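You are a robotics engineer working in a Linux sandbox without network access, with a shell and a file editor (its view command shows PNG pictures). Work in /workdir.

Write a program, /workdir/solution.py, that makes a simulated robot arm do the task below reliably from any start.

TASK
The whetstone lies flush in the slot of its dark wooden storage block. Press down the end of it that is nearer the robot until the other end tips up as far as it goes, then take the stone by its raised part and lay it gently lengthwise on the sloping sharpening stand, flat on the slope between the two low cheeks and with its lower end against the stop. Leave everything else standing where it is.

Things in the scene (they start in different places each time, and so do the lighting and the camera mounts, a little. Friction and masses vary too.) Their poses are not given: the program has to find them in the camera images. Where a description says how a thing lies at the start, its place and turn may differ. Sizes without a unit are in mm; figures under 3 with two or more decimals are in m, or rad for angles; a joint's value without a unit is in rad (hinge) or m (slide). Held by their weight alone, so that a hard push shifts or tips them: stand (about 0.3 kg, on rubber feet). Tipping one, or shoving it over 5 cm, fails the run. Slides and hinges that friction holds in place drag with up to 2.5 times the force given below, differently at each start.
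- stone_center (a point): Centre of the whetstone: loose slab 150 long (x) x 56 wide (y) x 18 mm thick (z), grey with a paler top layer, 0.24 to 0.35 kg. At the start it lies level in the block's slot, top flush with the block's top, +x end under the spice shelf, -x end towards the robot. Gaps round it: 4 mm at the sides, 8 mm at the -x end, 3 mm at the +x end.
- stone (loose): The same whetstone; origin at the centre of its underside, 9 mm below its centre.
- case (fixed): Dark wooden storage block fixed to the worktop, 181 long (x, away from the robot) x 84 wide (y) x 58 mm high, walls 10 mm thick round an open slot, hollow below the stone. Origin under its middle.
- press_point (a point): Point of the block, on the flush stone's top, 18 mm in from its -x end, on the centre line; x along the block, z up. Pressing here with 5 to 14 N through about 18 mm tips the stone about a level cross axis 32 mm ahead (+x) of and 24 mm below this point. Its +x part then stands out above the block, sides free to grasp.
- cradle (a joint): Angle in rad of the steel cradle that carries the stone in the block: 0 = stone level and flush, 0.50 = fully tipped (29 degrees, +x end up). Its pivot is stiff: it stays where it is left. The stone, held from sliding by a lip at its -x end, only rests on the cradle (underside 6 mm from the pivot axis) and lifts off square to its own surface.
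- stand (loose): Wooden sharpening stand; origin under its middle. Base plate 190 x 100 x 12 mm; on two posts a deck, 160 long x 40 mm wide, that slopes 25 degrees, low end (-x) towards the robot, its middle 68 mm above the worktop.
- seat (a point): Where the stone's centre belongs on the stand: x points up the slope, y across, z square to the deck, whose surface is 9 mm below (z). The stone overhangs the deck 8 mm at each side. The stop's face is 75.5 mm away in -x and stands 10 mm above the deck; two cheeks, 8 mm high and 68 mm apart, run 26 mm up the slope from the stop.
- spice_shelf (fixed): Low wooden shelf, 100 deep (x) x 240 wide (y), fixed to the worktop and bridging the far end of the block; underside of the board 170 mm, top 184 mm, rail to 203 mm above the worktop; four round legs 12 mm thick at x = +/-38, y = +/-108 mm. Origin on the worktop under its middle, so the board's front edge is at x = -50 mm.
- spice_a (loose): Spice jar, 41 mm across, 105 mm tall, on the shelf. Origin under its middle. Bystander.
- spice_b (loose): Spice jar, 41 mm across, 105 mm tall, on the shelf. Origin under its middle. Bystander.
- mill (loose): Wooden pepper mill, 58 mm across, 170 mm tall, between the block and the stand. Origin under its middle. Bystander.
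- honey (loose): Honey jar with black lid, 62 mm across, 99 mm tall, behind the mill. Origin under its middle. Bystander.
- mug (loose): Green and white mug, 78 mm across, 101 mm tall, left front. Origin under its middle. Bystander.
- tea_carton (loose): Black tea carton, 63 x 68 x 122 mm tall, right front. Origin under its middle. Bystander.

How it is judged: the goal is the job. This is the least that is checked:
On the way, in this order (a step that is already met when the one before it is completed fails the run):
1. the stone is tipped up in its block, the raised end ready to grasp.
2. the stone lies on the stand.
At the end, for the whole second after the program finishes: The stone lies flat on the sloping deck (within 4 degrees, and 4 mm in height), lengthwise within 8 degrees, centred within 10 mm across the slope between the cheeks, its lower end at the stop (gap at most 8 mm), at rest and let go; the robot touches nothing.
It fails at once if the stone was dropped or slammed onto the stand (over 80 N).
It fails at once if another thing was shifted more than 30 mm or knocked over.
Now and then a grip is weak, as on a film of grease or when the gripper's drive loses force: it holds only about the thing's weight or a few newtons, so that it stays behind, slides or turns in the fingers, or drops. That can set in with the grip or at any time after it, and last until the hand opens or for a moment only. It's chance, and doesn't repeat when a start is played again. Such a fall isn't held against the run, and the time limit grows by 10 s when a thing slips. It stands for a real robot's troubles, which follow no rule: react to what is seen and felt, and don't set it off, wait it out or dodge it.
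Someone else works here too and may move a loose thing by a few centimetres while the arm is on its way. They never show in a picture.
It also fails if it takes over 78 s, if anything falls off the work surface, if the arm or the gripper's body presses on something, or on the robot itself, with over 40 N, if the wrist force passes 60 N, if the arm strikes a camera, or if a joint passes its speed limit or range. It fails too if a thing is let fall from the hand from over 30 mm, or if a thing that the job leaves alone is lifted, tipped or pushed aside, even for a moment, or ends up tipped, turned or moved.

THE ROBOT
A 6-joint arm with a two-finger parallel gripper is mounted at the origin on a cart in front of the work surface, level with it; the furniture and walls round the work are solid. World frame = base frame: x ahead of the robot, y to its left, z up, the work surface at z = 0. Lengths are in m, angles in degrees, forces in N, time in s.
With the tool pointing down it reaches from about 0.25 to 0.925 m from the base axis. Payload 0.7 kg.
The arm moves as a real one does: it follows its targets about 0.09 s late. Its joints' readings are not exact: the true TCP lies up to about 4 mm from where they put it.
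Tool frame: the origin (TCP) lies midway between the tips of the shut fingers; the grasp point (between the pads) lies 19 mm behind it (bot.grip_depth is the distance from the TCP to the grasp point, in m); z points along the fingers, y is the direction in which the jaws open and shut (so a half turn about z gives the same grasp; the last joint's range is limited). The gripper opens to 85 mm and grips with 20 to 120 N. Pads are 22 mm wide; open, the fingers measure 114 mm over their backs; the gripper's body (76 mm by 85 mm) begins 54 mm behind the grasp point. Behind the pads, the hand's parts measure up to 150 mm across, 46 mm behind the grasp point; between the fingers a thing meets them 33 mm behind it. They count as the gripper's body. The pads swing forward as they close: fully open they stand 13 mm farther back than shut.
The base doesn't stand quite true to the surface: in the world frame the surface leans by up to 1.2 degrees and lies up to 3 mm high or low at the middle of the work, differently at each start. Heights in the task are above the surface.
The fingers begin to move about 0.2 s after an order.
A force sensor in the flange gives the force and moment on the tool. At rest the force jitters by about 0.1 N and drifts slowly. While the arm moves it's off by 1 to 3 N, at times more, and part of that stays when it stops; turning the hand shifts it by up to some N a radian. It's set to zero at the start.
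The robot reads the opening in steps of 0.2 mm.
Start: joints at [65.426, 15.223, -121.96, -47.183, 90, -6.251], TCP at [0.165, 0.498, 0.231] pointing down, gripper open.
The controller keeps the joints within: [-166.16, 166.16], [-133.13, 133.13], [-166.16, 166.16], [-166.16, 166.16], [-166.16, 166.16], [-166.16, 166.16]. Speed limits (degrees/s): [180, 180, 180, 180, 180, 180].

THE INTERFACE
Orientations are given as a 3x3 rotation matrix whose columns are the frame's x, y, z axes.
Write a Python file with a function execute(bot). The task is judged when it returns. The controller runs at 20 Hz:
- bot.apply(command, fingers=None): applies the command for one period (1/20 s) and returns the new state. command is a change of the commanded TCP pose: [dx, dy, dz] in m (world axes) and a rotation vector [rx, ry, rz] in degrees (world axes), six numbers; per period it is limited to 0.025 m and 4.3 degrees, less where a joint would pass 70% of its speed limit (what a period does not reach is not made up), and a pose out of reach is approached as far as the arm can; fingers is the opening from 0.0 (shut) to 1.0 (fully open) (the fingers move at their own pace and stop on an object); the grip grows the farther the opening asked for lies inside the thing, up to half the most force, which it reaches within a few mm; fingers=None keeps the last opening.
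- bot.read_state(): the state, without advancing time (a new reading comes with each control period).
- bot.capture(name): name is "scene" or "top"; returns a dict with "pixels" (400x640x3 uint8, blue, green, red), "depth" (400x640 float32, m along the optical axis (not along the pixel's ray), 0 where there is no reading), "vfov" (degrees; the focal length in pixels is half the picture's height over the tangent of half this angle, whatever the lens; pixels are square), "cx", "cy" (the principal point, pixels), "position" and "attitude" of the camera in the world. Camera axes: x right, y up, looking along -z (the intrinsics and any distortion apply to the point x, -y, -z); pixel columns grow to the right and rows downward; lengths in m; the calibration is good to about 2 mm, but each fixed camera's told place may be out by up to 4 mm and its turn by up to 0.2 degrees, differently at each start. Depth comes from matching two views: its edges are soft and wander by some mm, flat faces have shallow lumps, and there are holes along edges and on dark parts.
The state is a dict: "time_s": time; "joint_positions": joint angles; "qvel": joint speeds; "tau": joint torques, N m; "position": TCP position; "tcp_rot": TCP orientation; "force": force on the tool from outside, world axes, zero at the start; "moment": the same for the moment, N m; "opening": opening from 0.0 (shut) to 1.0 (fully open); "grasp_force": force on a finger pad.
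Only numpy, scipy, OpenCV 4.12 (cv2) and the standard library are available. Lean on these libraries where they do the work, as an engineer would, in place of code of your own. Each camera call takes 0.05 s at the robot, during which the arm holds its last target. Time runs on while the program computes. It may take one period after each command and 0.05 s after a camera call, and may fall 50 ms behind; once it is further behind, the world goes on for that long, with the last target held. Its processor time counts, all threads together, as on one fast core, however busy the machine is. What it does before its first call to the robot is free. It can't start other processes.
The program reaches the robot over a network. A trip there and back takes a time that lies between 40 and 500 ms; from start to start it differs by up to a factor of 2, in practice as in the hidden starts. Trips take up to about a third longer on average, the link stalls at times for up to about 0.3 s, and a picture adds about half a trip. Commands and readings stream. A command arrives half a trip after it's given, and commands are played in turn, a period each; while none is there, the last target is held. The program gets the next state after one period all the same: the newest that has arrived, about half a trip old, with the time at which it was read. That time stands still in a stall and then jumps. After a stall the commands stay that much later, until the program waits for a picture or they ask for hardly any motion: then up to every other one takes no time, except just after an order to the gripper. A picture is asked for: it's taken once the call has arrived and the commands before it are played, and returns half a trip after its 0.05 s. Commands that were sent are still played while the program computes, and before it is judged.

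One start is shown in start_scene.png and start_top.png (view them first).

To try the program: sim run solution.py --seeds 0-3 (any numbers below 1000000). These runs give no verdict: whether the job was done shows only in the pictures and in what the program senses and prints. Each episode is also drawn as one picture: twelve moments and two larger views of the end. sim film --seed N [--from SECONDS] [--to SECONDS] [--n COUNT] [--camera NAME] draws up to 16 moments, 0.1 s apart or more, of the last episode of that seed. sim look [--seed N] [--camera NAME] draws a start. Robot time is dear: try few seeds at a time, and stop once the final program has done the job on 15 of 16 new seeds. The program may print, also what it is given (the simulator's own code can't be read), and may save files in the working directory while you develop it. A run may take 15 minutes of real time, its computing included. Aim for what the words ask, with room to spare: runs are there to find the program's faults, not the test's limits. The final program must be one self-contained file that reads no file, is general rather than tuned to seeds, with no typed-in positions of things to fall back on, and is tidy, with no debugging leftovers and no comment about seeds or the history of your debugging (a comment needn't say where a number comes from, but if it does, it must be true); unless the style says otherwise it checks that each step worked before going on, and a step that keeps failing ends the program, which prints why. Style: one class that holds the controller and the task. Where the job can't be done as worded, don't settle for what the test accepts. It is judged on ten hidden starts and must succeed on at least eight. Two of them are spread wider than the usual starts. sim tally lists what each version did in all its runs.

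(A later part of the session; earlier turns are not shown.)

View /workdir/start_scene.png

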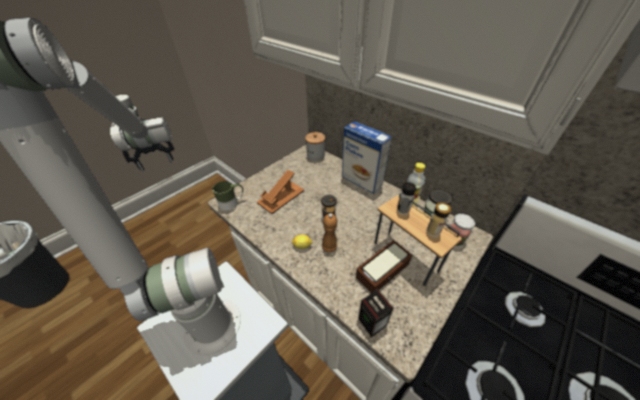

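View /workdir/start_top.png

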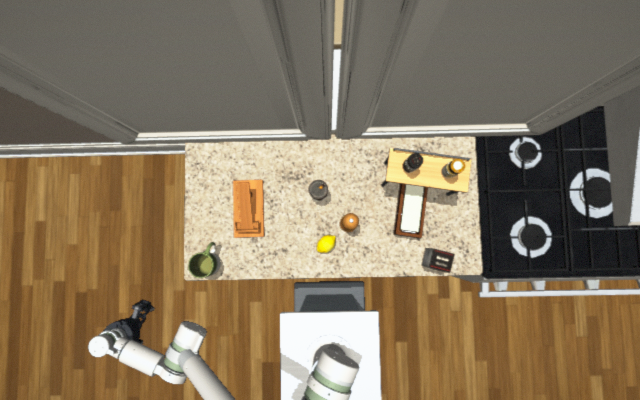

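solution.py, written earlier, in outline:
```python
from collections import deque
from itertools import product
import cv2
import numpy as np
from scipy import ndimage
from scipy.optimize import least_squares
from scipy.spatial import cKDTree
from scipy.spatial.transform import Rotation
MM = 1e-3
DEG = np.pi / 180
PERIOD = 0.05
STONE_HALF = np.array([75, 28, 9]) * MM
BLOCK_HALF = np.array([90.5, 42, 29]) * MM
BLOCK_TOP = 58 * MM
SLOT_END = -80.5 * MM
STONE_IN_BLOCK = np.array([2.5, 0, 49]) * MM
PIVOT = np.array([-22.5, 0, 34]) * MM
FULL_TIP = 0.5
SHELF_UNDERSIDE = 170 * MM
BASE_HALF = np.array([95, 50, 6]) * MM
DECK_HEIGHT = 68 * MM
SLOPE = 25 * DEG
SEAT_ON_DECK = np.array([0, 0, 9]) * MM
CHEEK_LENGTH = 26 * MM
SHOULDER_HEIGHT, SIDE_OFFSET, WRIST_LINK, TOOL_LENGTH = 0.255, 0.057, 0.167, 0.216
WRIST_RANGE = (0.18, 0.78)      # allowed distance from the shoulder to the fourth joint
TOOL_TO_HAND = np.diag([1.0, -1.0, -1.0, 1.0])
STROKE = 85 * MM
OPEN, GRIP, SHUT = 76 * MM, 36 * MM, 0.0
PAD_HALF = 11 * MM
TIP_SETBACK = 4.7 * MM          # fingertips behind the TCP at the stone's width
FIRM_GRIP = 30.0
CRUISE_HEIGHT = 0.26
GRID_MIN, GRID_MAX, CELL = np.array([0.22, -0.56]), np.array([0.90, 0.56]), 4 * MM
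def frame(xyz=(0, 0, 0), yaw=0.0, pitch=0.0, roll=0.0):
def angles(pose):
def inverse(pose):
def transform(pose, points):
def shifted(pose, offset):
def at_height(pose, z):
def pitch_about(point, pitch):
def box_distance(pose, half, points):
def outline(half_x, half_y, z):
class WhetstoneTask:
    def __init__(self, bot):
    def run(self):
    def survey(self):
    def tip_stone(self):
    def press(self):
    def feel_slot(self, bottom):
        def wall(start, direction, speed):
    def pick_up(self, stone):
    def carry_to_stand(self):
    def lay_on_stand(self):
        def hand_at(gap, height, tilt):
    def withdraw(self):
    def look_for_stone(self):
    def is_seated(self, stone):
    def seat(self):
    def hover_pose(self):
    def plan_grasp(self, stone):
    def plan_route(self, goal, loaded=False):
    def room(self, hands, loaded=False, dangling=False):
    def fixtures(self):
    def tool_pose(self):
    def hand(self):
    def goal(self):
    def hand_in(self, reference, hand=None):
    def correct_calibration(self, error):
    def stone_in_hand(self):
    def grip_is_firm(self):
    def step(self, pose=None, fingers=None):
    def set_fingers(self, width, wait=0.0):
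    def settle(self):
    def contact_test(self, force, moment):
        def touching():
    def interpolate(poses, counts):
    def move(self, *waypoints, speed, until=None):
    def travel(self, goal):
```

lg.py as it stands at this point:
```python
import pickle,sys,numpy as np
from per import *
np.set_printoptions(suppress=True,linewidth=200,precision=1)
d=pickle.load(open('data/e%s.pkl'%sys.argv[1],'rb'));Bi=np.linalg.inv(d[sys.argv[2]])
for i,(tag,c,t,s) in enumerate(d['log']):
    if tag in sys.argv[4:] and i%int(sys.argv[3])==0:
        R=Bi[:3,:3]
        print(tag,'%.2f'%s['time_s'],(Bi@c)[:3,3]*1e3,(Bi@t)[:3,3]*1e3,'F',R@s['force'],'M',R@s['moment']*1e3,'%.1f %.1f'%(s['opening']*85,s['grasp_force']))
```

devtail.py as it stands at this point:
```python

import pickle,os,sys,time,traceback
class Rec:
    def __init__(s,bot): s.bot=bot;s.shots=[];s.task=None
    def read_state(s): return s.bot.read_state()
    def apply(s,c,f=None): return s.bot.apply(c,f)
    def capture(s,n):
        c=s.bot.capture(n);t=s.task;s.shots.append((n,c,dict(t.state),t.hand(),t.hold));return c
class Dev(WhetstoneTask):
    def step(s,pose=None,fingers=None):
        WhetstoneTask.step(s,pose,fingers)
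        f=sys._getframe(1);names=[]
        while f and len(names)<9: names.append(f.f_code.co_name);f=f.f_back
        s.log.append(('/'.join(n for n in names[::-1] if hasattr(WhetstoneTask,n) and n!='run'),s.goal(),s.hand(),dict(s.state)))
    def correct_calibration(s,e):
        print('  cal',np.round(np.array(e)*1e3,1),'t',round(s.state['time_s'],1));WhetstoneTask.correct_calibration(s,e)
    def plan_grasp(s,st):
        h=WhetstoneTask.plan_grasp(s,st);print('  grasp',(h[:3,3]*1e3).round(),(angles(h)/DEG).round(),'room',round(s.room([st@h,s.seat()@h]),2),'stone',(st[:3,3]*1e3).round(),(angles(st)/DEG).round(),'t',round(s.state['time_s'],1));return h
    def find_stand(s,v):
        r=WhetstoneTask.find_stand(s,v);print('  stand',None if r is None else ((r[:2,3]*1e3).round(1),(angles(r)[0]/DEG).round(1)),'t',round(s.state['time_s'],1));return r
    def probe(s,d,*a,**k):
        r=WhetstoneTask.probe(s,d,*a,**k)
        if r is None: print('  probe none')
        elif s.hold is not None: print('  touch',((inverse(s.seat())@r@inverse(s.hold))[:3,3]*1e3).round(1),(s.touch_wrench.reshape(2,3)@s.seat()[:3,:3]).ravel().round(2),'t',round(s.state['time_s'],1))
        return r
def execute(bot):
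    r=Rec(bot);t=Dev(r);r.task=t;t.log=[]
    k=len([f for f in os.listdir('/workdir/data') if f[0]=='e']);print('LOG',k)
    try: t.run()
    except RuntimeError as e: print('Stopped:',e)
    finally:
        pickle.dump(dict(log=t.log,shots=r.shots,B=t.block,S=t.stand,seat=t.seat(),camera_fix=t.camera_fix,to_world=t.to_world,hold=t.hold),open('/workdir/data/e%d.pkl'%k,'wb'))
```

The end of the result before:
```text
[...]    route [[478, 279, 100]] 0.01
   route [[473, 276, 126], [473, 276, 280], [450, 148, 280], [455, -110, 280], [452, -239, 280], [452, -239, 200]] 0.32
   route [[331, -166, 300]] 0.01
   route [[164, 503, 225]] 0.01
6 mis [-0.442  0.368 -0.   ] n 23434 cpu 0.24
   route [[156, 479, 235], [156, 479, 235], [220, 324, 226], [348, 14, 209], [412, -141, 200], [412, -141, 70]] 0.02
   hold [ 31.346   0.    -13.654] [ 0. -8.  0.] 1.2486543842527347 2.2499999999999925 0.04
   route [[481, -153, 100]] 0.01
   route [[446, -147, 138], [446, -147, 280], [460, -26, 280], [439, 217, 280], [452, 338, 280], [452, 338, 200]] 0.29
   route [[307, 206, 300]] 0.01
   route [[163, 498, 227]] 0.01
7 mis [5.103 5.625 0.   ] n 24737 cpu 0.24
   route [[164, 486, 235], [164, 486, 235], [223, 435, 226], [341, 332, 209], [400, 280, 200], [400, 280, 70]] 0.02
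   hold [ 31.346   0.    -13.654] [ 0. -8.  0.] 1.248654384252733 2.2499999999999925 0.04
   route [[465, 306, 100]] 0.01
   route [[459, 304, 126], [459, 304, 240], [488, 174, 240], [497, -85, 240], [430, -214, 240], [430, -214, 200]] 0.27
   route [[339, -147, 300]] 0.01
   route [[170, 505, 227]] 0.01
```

```bash
cd /workdir; cat > dev.sh <<'E'
#!/bin/bash
cat solution.py devtail.py $2 > dev.py; sim run dev.py --seeds $1
E
chmod +x dev.sh; ./dev.sh 0-1
```

```text
seed 0: ran (34.37 s, 0.55 s of it while the program computed)
  peaks (forces smoothed over 0.04 s; joint_speed as a share of its limit): {'wrist_N': 25.63, 'joint_speed': 0.5}
  printed:
    LOG 2
      stand (array([496.2, 261.3]), np.float64(6.4)) t 0.0
      cal [0.  0.  4.8] t 5.0
      cal [0.9 2.6 0. ] t 12.1
    Tipped the stone by 34 degrees.
      grasp [ 31.   0. -14.] [ 0. -8.  0.] room 1.25 stone [ 439. -181.   59.] [-4. 29. -0.] t 12.7
      stand (array([495.9, 261.5]), np.float64(6.3)) t 20.5
      touch [33.2  0.3  4. ] [-0.39 -1.07  1.11 -0.08  0.23  0.04] t 24.1
      touch [-5.   0.3  7.9] [ 2.74 -0.46 -0.2  -0.02 -0.26  0.01] t 28.4
      touch [-7.7  0.1  7.4] [-1.93 -0.95 -0.33 -0.02  0.28 -0.  ] t 29.1
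      stand (array([493.8, 261.1]), np.float64(6.2)) t 32.5
    Stone from its seat: 0.9 mm along, 1.8 mm across, -0.6 mm above, turned -0.1 and tilted 1.2 degrees.
    The stone lies on the stand.
seed 1: ran (33.54 s, 0.72 s of it while the program computed)
  peaks (forces smoothed over 0.04 s; joint_speed as a share of its limit): {'wrist_N': 27.34, 'joint_speed': 0.46}
  printed:
    LOG 2
      stand (array([ 502.2, -260.6]), np.float64(-2.7)) t 0.0
      cal [ 0.  0. -5.] t 4.7
      cal [0.8 0.5 0. ] t 11.7
    Tipped the stone by 34 degrees.
      grasp [ 31.   0. -14.] [ 0. -8.  0.] room 1.25 stone [451. 317.  59.] [14. 29.  0.] t 12.3
      stand (array([ 501.8, -261.3]), np.float64(-2.3)) t 21.5
      touch [33.2  0.3  2.9] [-0.07  0.74  1.83  0.05  0.19 -0.05] t 25.0
      touch [1.7 0.3 6.9] [ 1.3   0.56  0.22  0.05 -0.21  0.  ] t 27.9
      touch [0.2 0.5 6.6] [-1.94 -1.56  0.03 -0.06  0.24 -0.01] t 28.5
      stand (array([ 499.7, -261.1]), np.float64(-3.1)) t 31.7
    Stone from its seat: 0.6 mm along, 2.1 mm across, -1.7 mm above, turned 0.5 and tilted 2.8 degrees.
    The stone lies on the stand.
seed 0 drawn, picture: /workdir/pics/film_12_0.png
seed 1 drawn, picture: /workdir/pics/film_12_1.png
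2 run
```

```bash
cd /workdir; sed -i "s|    k=len(\[f for f in os.listdir('/workdir/data') if f\[0\]=='e'\]);print('LOG',k)|    k=int.from_bytes(os.urandom(2),'big');print('LOG',k)|" devtail.py; ls data
cat > lg.py <<'E'
import pickle,sys,numpy as np
from solution import *
np.set_printoptions(suppress=True,linewidth=200,precision=1)
d=pickle.load(open('data/e%s.pkl'%sys.argv[1],'rb'));L=d['log']
if len(sys.argv)==2:
    p=None
    for tag,c,t,s in L:
        if tag!=p: print('%.1f'%s['time_s'],tag);p=tag
    sys.exit()
Bi=np.linalg.inv(d[sys.argv[2]]);H=inverse(d['hold']) if sys.argv[2]=='seat' else np.eye(4)
for i,(tag,c,t,s) in enumerate(L):
    if float(sys.argv[4])<=s['time_s']<=float(sys.argv[5]) and i%int(sys.argv[3])==0:
        R=Bi[:3,:3]
        print(tag[-14:],'%.2f'%s['time_s'],(Bi@c@H)[:3,3]*1e3,(Bi@t@H)[:3,3]*1e3,'F',R.dot(s['force']),'M',(R@s['moment']*1e3).round(),'%.1f %.1f'%(s['opening']*85,s['grasp_force']))
E
python3 lg.py 2; python3 lg.py 2 B 2 4.3 8;python3 lg.py 2 seat 2 23.5 30.5
```

View /workdir/pics/film_12_1.png

```text
e0.pkl
e1.pkl
e2.pkl
g0.pkl
g1.pkl
g2.pkl
g3.pkl
g4.pkl
g5.pkl
g6.pkl
g7.pkl
0.9 tip_stone/set_fingers
0.9 tip_stone/travel/move
3.8 tip_stone/probe/probe/settle
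4.2 tip_stone/probe/probe
5.1 tip_stone/press
7.7 tip_stone/feel_slot/move
8.0 tip_stone/feel_slot/probe/probe/settle
8.3 tip_stone/feel_slot/probe/probe
9.4 tip_stone/feel_slot/move
10.0 tip_stone/feel_slot/probe/probe/settle
10.3 tip_stone/feel_slot/probe/probe
10.9 tip_stone/feel_slot/move
11.3 tip_stone/feel_slot/probe/probe/settle
11.6 tip_stone/feel_slot/probe/probe
12.2 tip_stone/move
12.8 pick_up/set_fingers
12.8 pick_up/travel/move
13.4 pick_up/settle
13.8 pick_up/move
14.7 pick_up/settle
15.0 pick_up/set_fingers
15.8 pick_up/move
17.2 carry_to_stand/move
20.2 carry_to_stand/settle
21.0 lay_on_stand/move
22.1 lay_on_stand/probe/probe/settle
22.4 lay_on_stand/probe/probe
24.1 lay_on_stand/probe/probe/settle
24.8 lay_on_stand/probe/probe
28.4 lay_on_stand/probe/probe/settle
28.8 lay_on_stand/probe/probe
29.2 lay_on_stand/move
29.5 lay_on_stand/settle
29.7 withdraw/set_fingers
30.4 withdraw/move
31.1 look_for_stone/travel/move
32.1 look_for_stone/settle
ne/probe/probe 4.36 [-58.  -0.  67.] [-57.3   0.1  71.6] F [ 5.9 -6.  -0.7] M [-218. -192.  -83.] 0.0 0.0
ne/probe/probe 4.47 [-58.   -0.   65.8] [-57.4   0.1  70.1] F [ 6.2 -5.8 -0.4] M [-213. -211.  -71.] 0.0 0.0
ne/probe/probe 4.56 [-58.   -0.   64.6] [-57.6   0.2  68.4] F [ 6.5 -5.5 -0.2] M [-217. -200.  -81.] 0.0 0.0
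ne/probe/probe 4.66 [-58.   -0.   63.4] [-57.8   0.3  66.8] F [ 5.9 -6.5  0. ] M [-219. -195.  -66.] 0.0 0.0
ne/probe/probe 4.76 [-58.   -0.   62.2] [-57.8   0.3  65.4] F [ 6.1 -6.5 -0.3] M [-218. -214.  -78.] 0.0 0.0
ne/probe/probe 4.86 [-58.  -0.  61.] [-57.9   0.3  64.1] F [ 6.1 -6.6 -0.3] M [-226. -199.  -91.] 0.0 0.0
ne/probe/probe 4.96 [-58.   -0.   59.8] [-57.9   0.3  62.9] F [ 5.8 -5.9 -0.3] M [-219. -189.  -80.] 0.0 0.0
ne/probe/probe 5.05 [-58.   -0.   62.8] [-57.3  -0.   62.7] F [ 2.  -5.4 13.1] M [ -5. 551. -41.] 0.0 6.4
ip_stone/press 5.16 [-58.5  -0.   57. ] [-56.9  -0.3  57.3] F [-0.2 -6.1 15.8] M [-75. 739. -42.] 0.0 8.1
ip_stone/press 5.27 [-59.8  -0.   56. ] [-57.2  -0.1  57.2] F [ 7.7 -7.5  6. ] M [-315. -525.  -73.] 0.0 2.7
ip_stone/press 5.37 [-60.6  -0.   54.9] [-57.3   0.1  57.2] F [ 7.9 -6.9  6.8] M [-349. -558.  -78.] 0.0 3.3
ip_stone/press 5.46 [-61.3  -0.   53.8] [-57.9   0.4  57.2] F [ 7.3 -7.5  5. ] M [-334. -547.  -99.] 0.0 2.4
ip_stone/press 5.56 [-61.9  -0.   52.7] [-58.1   0.4  57.1] F [ 7.8 -5.1 11.5] M [  67. -536.  -80.] 0.0 5.6
ip_stone/press 5.66 [-62.6  -0.   51.6] [-58.6   0.4  56.4] F [ 7.6 -4.9 11.7] M [  69. -506.  -74.] 0.0 5.8
ip_stone/press 5.77 [-63.2  -0.   50.4] [-59.4   0.4  55.3] F [ 6.9 -5.2 12.2] M [   7. -380.  -72.] -0.0 6.0
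ip_stone/press 5.87 [-63.9  -0.   49.2] [-60.2   0.4  54.1] F [ 6.7 -5.3 12.6] M [ -30. -321.  -70.] -0.0 6.1
ip_stone/press 5.95 [-64.5  -0.   48. ] [-60.8   0.4  53.1] F [ 6.8 -5.9 12.3] M [-102. -255.  -72.] -0.0 6.1
ip_stone/press 6.06 [-65.   -0.   46.8] [-61.6   0.4  51.7] F [ 5.9 -5.4 12. ] M [-116. -199.  -71.] -0.0 5.9
ip_stone/press 6.16 [-65.6  -0.   45.5] [-62.3   0.4  50.5] F [ 5.3 -5.5 11.8] M [-151. -161.  -81.] -0.0 5.8
ip_stone/press 6.26 [-66.1  -0.   44.2] [-62.9   0.4  49.2] F [ 5.3 -6.5 11.3] M [-212. -162.  -79.] -0.0 5.6
ip_stone/press 6.36 [-66.4  -0.   42.9] [-63.5   0.4  47.9] F [ 5.8 -6.2 11.2] M [-210. -184.  -94.] -0.0 5.4
ip_stone/press 6.47 [-66.4  -0.   41.6] [-64.2   0.4  46.4] F [ 4.2 -6.7 11.6] M [-276.  -12.  -80.] -0.0 5.5
ip_stone/press 6.56 [-66.6  -0.   41.1] [-64.7   0.5  45.1] F [ 3.2 -7.7 10.9] M [-345.  149.  -75.] -0.0 5.6
ip_stone/press 6.65 [-66.8  -0.   40.6] [-65.1   0.5  43.8] F [ 3.2 -7.5 10.9] M [-479.  334.  -90.] -0.0 5.7
ip_stone/press 6.76 [-67.  -0.  40.] [-65.4   0.5  42.8] F [ 2.8 -7.1 10.8] M [-448.  292.  -81.] -0.0 5.4
ip_stone/press 6.86 [-67.2  -0.   39.5] [-65.5   0.5  42.3] F [ 2.4 -6.7 10.6] M [-368.  342.  -74.] -0.0 5.5
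ip_stone/press 6.97 [-67.4  -0.   39. ] [-65.9   0.6  41.7] F [ 2.2 -6.9 10.6] M [-348.  362.  -71.] -0.0 5.3
ip_stone/press 7.05 [-67.7  -0.   38.5] [-66.2   0.7  41.2] F [ 2.5 -7.2 10.4] M [-334.  379.  -86.] -0.0 5.3
ip_stone/press 7.15 [-67.9  -0.   37.9] [-66.4   0.7  40.8] F [ 1.3 -5.7 14.1] M [-159.  536.  -63.] -0.0 7.1
ip_stone/press 7.26 [-68.3  -0.   37.4] [-66.4   0.6  40.6] F [ 0.6 -5.  17.1] M [-38. 684. -67.] -0.0 8.9
ip_stone/press 7.36 [-68.7  -0.   36.9] [-66.5   0.5  40.4] F [ 0.1 -5.1 20.3] M [ 27. 833. -61.] -0.0 10.4
ip_stone/press 7.46 [-65.5   0.5  44.4] [-66.6   0.4  40.2] F [-0.1 -4.  23.5] M [245. 795. -55.] -0.0 11.8
ip_stone/press 7.57 [-65.5   0.5  44.4] [-66.9   0.6  40.3] F [ 9.1 -6.5 16.7] M [-295. -825.  -84.] -0.0 7.1
ip_stone/press 7.65 [-65.5   0.5  44.4] [-68.6   1.7  41.7] F [ 8.2 -6.3 -1.4] M [-152. -610.  -79.] 0.0 0.9
feel_slot/move 7.76 [-65.6   3.1  44.6] [-68.5   1.7  42.7] F [ 6.7 -5.3 -0.7] M [-192. -246.  -80.] 0.0 0.1
feel_slot/move 7.87 [-65.6   6.5  45. ] [-67.9   1.2  43. ] F [ 6.7 -6.  -0.1] M [-216. -219.  -66.] 0.0 0.0
feel_slot/move 7.96 [-65.6   9.   45.2] [-67.1   2.3  43.7] F [ 5.5 -6.5 -0.5] M [-251. -181.  -67.] 0.0 0.0
nd/probe/probe 23.52 [34.7  0.2  5.2] [35.1  0.5  7.3] F [ 3.9 -5.3 -2.6] M [-192.  104.  -28.] 54.5 67.7
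nd/probe/probe 23.62 [34.7  0.2  4.4] [35.1  0.5  6.5] F [ 3.8 -6.4 -3.1] M [-219.  124.  -35.] 54.5 67.7
nd/probe/probe 23.70 [34.7  0.2  3.6] [35.1  0.5  5.9] F [ 3.4 -6.1 -1.8] M [-212.  125.  -27.] 54.5 67.7
nd/probe/probe 23.81 [34.7  0.2  2.8] [35.1  0.5  5.1] F [ 3.9 -5.8 -2.8] M [-205.  108.  -32.] 54.5 67.7
nd/probe/probe 23.92 [34.7  0.2  2. ] [35.1  0.5  4.2] F [ 3.6 -6.  -3.2] M [-190.  116.  -42.] 54.5 67.7
nd/probe/probe 24.02 [34.7  0.2  1.2] [35.1  0.5  3.4] F [ 3.6 -5.4 -2.4] M [-230.  246.  -31.] 54.5 67.8
nd/probe/probe 24.06 [34.7  0.2  6.7] [35.1  0.5  3.1] F [ 3.4 -6.  -2. ] M [-261.  339.   -5.] 54.5 67.8
e/probe/settle 24.06 [34.7  0.2  6.7] [35.1  0.5  3.1] F [ 3.4 -6.  -2. ] M [-261.  339.   -5.] 54.5 67.8
e/probe/settle 24.32 [34.7  0.2  6.7] [35.2  0.5  1.8] F [ 4.2 -6.8  3.3] M [-393.  907.   48.] 54.5 68.3
e/probe/settle 24.42 [34.7  0.2  6.7] [35.2  0.5  1.8] F [ 4.2 -6.9  3.5] M [-402.  905.   50.] 54.5 68.3
e/probe/settle 24.52 [34.7  0.2  6.7] [35.7  0.6  2.6] F [ 3.3 -6.1  0.5] M [-197.  620.  -41.] 54.5 68.2
e/probe/settle 24.61 [34.7  0.2  6.7] [37.1  0.7  4.7] F [ 5.2 -5.1 -2.7] M [-172.   40.  -39.] 54.5 67.9
e/probe/settle 24.72 [34.7  0.2  6.7] [36.1  0.4  5.3] F [ 2.5 -5.6 -2.9] M [-189.  141.  -31.] 54.5 67.9
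nd/probe/probe 24.81 [33.8  0.2  6.7] [35.6  0.2  5.7] F [ 3.  -5.  -2.8] M [-175.  127.  -31.] 54.5 67.9
nd/probe/probe 24.92 [32.1  0.2  6.7] [35.5  0.1  6.3] F [ 3.4 -5.5 -3.2] M [-202.  134.  -33.] 54.5 67.9
nd/probe/probe 25.02 [30.3  0.2  6.7] [34.6 -0.1  6.5] F [ 4.2 -6.1 -4. ] M [-210.   89.  -43.] 54.5 67.9
nd/probe/probe 25.12 [28.6  0.2  6.7] [32.6 -0.6  6.5] F [ 3.8 -5.8 -3.6] M [-192.  115.  -38.] 54.5 67.8
nd/probe/probe 25.22 [26.8  0.2  6.7] [31.7 -0.9  7.1] F [ 4.2 -5.8 -3. ] M [-185.  108.  -27.] 54.5 67.8
nd/probe/probe 25.31 [25.1  0.2  6.7] [30.7 -1.2  7.6] F [ 4.4 -5.6 -2.8] M [-190.  104.  -42.] 54.5 67.8
nd/probe/probe 25.42 [23.3  0.2  6.7] [29.2 -0.8  8.3] F [ 4.9 -5.4 -3.3] M [-211.   76.  -46.] 54.5 67.8
nd/probe/probe 25.52 [21.6  0.2  6.7] [27.6 -0.1  8.9] F [ 4.3 -5.9 -2.9] M [-192.   87.  -42.] 54.5 67.8
nd/probe/probe 25.61 [19.8  0.2  6.7] [25.8  0.2  8.6] F [ 4.7 -6.2 -3.6] M [-203.   85.  -42.] 54.5 67.8
nd/probe/probe 25.72 [18.1  0.2  6.7] [23.1  0.4  8. ] F [ 3.6 -5.1 -2. ] M [-187.   99.  -40.] 54.5 67.8
nd/probe/probe 25.82 [16.3  0.2  6.7] [20.8  0.5  7.5] F [ 3.8 -5.9 -2.8] M [-202.   97.  -52.] 54.5 67.8
nd/probe/probe 25.91 [14.6  0.2  6.7] [19.2  0.5  7.3] F [ 4.4 -5.6 -2.9] M [-208.   91.  -46.] 54.5 67.8
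nd/probe/probe 26.02 [12.8  0.2  6.7] [17.2  0.5  7.2] F [ 4.5 -5.6 -2.2] M [-183.   86.  -50.] 54.5 67.8
nd/probe/probe 26.12 [11.1  0.2  6.7] [15.4  0.5  7.1] F [ 4.6 -6.4 -2.8] M [-208.   95.  -32.] 54.5 67.8
nd/probe/probe 26.20 [9.3 0.2 6.7] [13.9  0.5  7.1] F [ 3.2 -6.5 -3.5] M [-223.  101.  -43.] 54.5 67.8
nd/probe/probe 26.32 [7.6 0.2 6.7] [11.8  0.5  7.1] F [ 3.7 -6.2 -3.3] M [-206.  115.  -44.] 54.5 67.8
nd/probe/probe 26.43 [6.9 0.2 6.7] [10.   0.5  7.1] F [ 3.9 -6.6 -3. ] M [-218.  109.  -33.] 54.5 67.8
nd/probe/probe 26.52 [6.2 0.2 6.7] [8.4 0.5 7. ] F [ 3.9 -5.3 -2.8] M [-196.  110.  -43.] 54.5 67.8
nd/probe/probe 26.62 [5.5 0.2 6.7] [7.3 0.5 7. ] F [ 3.5 -6.  -3.3] M [-219.  124.  -24.] 54.5 67.8
nd/probe/probe 26.70 [4.8 0.2 6.7] [6.8 0.5 7. ] F [ 3.7 -5.6 -3.3] M [-209.  117.  -33.] 54.5 67.8
nd/probe/probe 26.82 [4.1 0.2 6.7] [6.  0.5 7.1] F [ 4.1 -6.4 -3. ] M [-224.   98.  -45.] 54.5 67.8
nd/probe/probe 26.92 [3.4 0.2 6.7] [5.3 0.4 7.1] F [ 3.9 -6.1 -3.4] M [-229.  106.  -34.] 54.5 67.8
nd/probe/probe 26.92 [3.  0.2 6.7] [5.3 0.4 7.1] F [ 3.9 -6.1 -3.4] M [-229.  106.  -34.] 54.5 67.8
nd/probe/probe 26.92 [3.  0.2 6.7] [5.3 0.4 7.1] F [ 3.9 -6.1 -3.4] M [-229.  106.  -34.] 54.5 67.8
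nd/probe/probe 27.22 [2.7 0.2 6.7] [4.  0.5 7. ] F [ 4.2 -5.7 -3.7] M [-200.   94.  -43.] 54.5 67.8
nd/probe/probe 27.31 [2.  0.2 6.7] [4.1 0.5 7.1] F [ 4.4 -5.9 -4.2] M [-203.   71.  -47.] 54.5 67.8
nd/probe/probe 27.42 [1.3 0.2 6.7] [3.6 0.3 7.2] F [ 4.7 -5.7 -3.1] M [-199.   72.  -49.] 54.5 67.8
nd/probe/probe 27.52 [0.6 0.2 6.7] [3.1 0.3 7. ] F [ 5.  -5.3 -3. ] M [-210.   77.  -52.] 54.5 67.8
nd/probe/probe 27.62 [-0.1  0.2  6.7] [2.3 0.5 7. ] F [ 4.1 -5.  -2.9] M [-181.  106.  -39.] 54.5 67.8
nd/probe/probe 27.73 [-0.8  0.2  6.7] [1.5 0.6 7. ] F [ 3.7 -5.6 -3.2] M [-198.  107.  -44.] 54.5 67.8
nd/probe/probe 27.82 [-1.5  0.2  6.7] [0.9 0.5 7. ] F [ 4.  -5.8 -3. ] M [-208.  117.  -34.] 54.5 67.8
nd/probe/probe 27.92 [-2.2  0.2  6.7] [0.2 0.5 7. ] F [ 4.1 -5.7 -2.9] M [-192.  104.  -31.] 54.5 67.8
nd/probe/probe 28.02 [-2.9  0.2  6.7] [-0.4  0.5  7. ] F [ 3.9 -5.4 -3. ] M [-199.  108.  -33.] 54.5 67.8
nd/probe/probe 28.12 [-3.6  0.2  6.7] [-1.1  0.4  7. ] F [ 3.9 -5.5 -2.6] M [-195.   92.  -28.] 54.5 67.8
nd/probe/probe 28.20 [-4.3  0.2  6.7] [-1.7  0.5  7.1] F [ 3.6 -5.6 -3.5] M [-195.  110.  -25.] 54.5 67.8
nd/probe/probe 28.32 [-5.   0.2  6.7] [-2.6  0.4  7. ] F [ 4.4 -5.9 -2.8] M [-202.   92.  -39.] 54.5 67.8
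nd/probe/probe 28.41 [-5.7  0.2  6.7] [-3.1  0.4  7.1] F [ 5.7 -5.8 -3.1] M [-202. -117.  -22.] 54.5 67.8
e/probe/settle 28.42 [-3.1  0.2  6.7] [-3.1  0.4  7.1] F [ 5.5 -5.3 -2.5] M [-187. -139.  -28.] 54.5 67.8
e/probe/settle 28.42 [-3.1  0.2  6.7] [-3.1  0.4  7.1] F [ 5.5 -5.3 -2.5] M [-187. -139.  -28.] 54.5 67.8
e/probe/settle 28.73 [-3.1  0.2  6.7] [-4.4  0.5  7.2] F [ 7.2 -5.  -2.4] M [-170. -311.  -19.] 54.5 67.9
nd/probe/probe 28.82 [-3.1  0.2  6.3] [-4.7  0.5  7.2] F [ 6.8 -5.2 -2.9] M [-152. -298.   -6.] 54.5 67.9
nd/probe/probe 28.92 [-3.1  0.2  5.6] [-5.   0.4  7. ] F [ 6.8 -5.2 -2.5] M [-159. -301.  -23.] 54.5 67.9
nd/probe/probe 29.02 [-3.1  0.2  4.9] [-5.8  0.2  6.6] F [ 6.4 -5.2 -2.3] M [-213. -195.    4.] 54.5 67.9
nd/probe/probe 29.12 [-3.1  0.2  6.4] [-5.5  0.3  6.4] F [ 4.4 -6.  -3.1] M [-217.  124.  -32.] 54.5 67.8
_on_stand/move 29.23 [-3.1  0.2  6.1] [-4.2  0.7  6.4] F [ 3.3 -6.5 -2.9] M [-202.   99.  -32.] 54.5 67.8
_on_stand/move 29.32 [-3.   0.2  5.6] [-3.7  0.9  5.8] F [ 4.  -5.8 -2.8] M [-197.   90.  -38.] 54.5 67.8
_on_stand/move 29.43 [-2.9  0.2  5.2] [-3.7  0.9  5.6] F [ 4.1 -5.7 -2.6] M [-195.   91.  -38.] 54.5 67.8
n_stand/settle 29.52 [-2.9  0.2  5.1] [-4.9  0.9  4.9] F [ 3.1 -4.7 -2.4] M [-196.  115.  -31.] 54.5 67.8
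n_stand/settle 29.62 [-2.9  0.2  5.1] [-5.4  1.4  4. ] F [ 2.9 -5.1 -3.8] M [-211.  104.  -33.] 54.5 67.8
aw/set_fingers 29.73 [-2.9  0.2  5.1] [-4.5  1.9  4.4] F [ 3.9 -5.3 -3.6] M [-197.   84.  -33.] 54.5 67.7
aw/set_fingers 29.82 [-2.9  0.2  5.1] [-3.7  1.5  4.9] F [ 3.6 -4.3 -3.1] M [-182.   96.  -37.] 54.5 67.7
aw/set_fingers 29.92 [-2.9  0.2  5.1] [-3.2  1.1  5.1] F [ 3.5 -4.8 -3.3] M [-183.   90.  -29.] 54.5 67.8
aw/set_fingers 30.01 [-2.9  0.2  5.1] [-2.9  0.8  5.3] F [ 3.9 -5.3 -3.2] M [-197.   77.  -40.] 54.5 67.8
aw/set_fingers 30.12 [-2.9  0.2  5.1] [-2.4  0.7  5.5] F [ 5.2 -5.6  0.2] M [-187.   11.  -27.] 65.1 0.0
aw/set_fingers 30.15 [-2.9  0.2  5.1] [-2.2  0.6  5.6] F [ 5.2 -5.6  0.4] M [-177.   -2.  -31.] 69.5 0.0
aw/set_fingers 30.15 [-2.9  0.2  5.1] [-2.2  0.6  5.6] F [ 5.2 -5.6  0.4] M [-177.   -2.  -31.] 69.5 0.0
withdraw/move 30.43 [-2.8  0.2  6.2] [-2.   0.5  5.7] F [ 5.4 -5.2 -0.3] M [-201.    8.  -49.] 76.1 0.0
```

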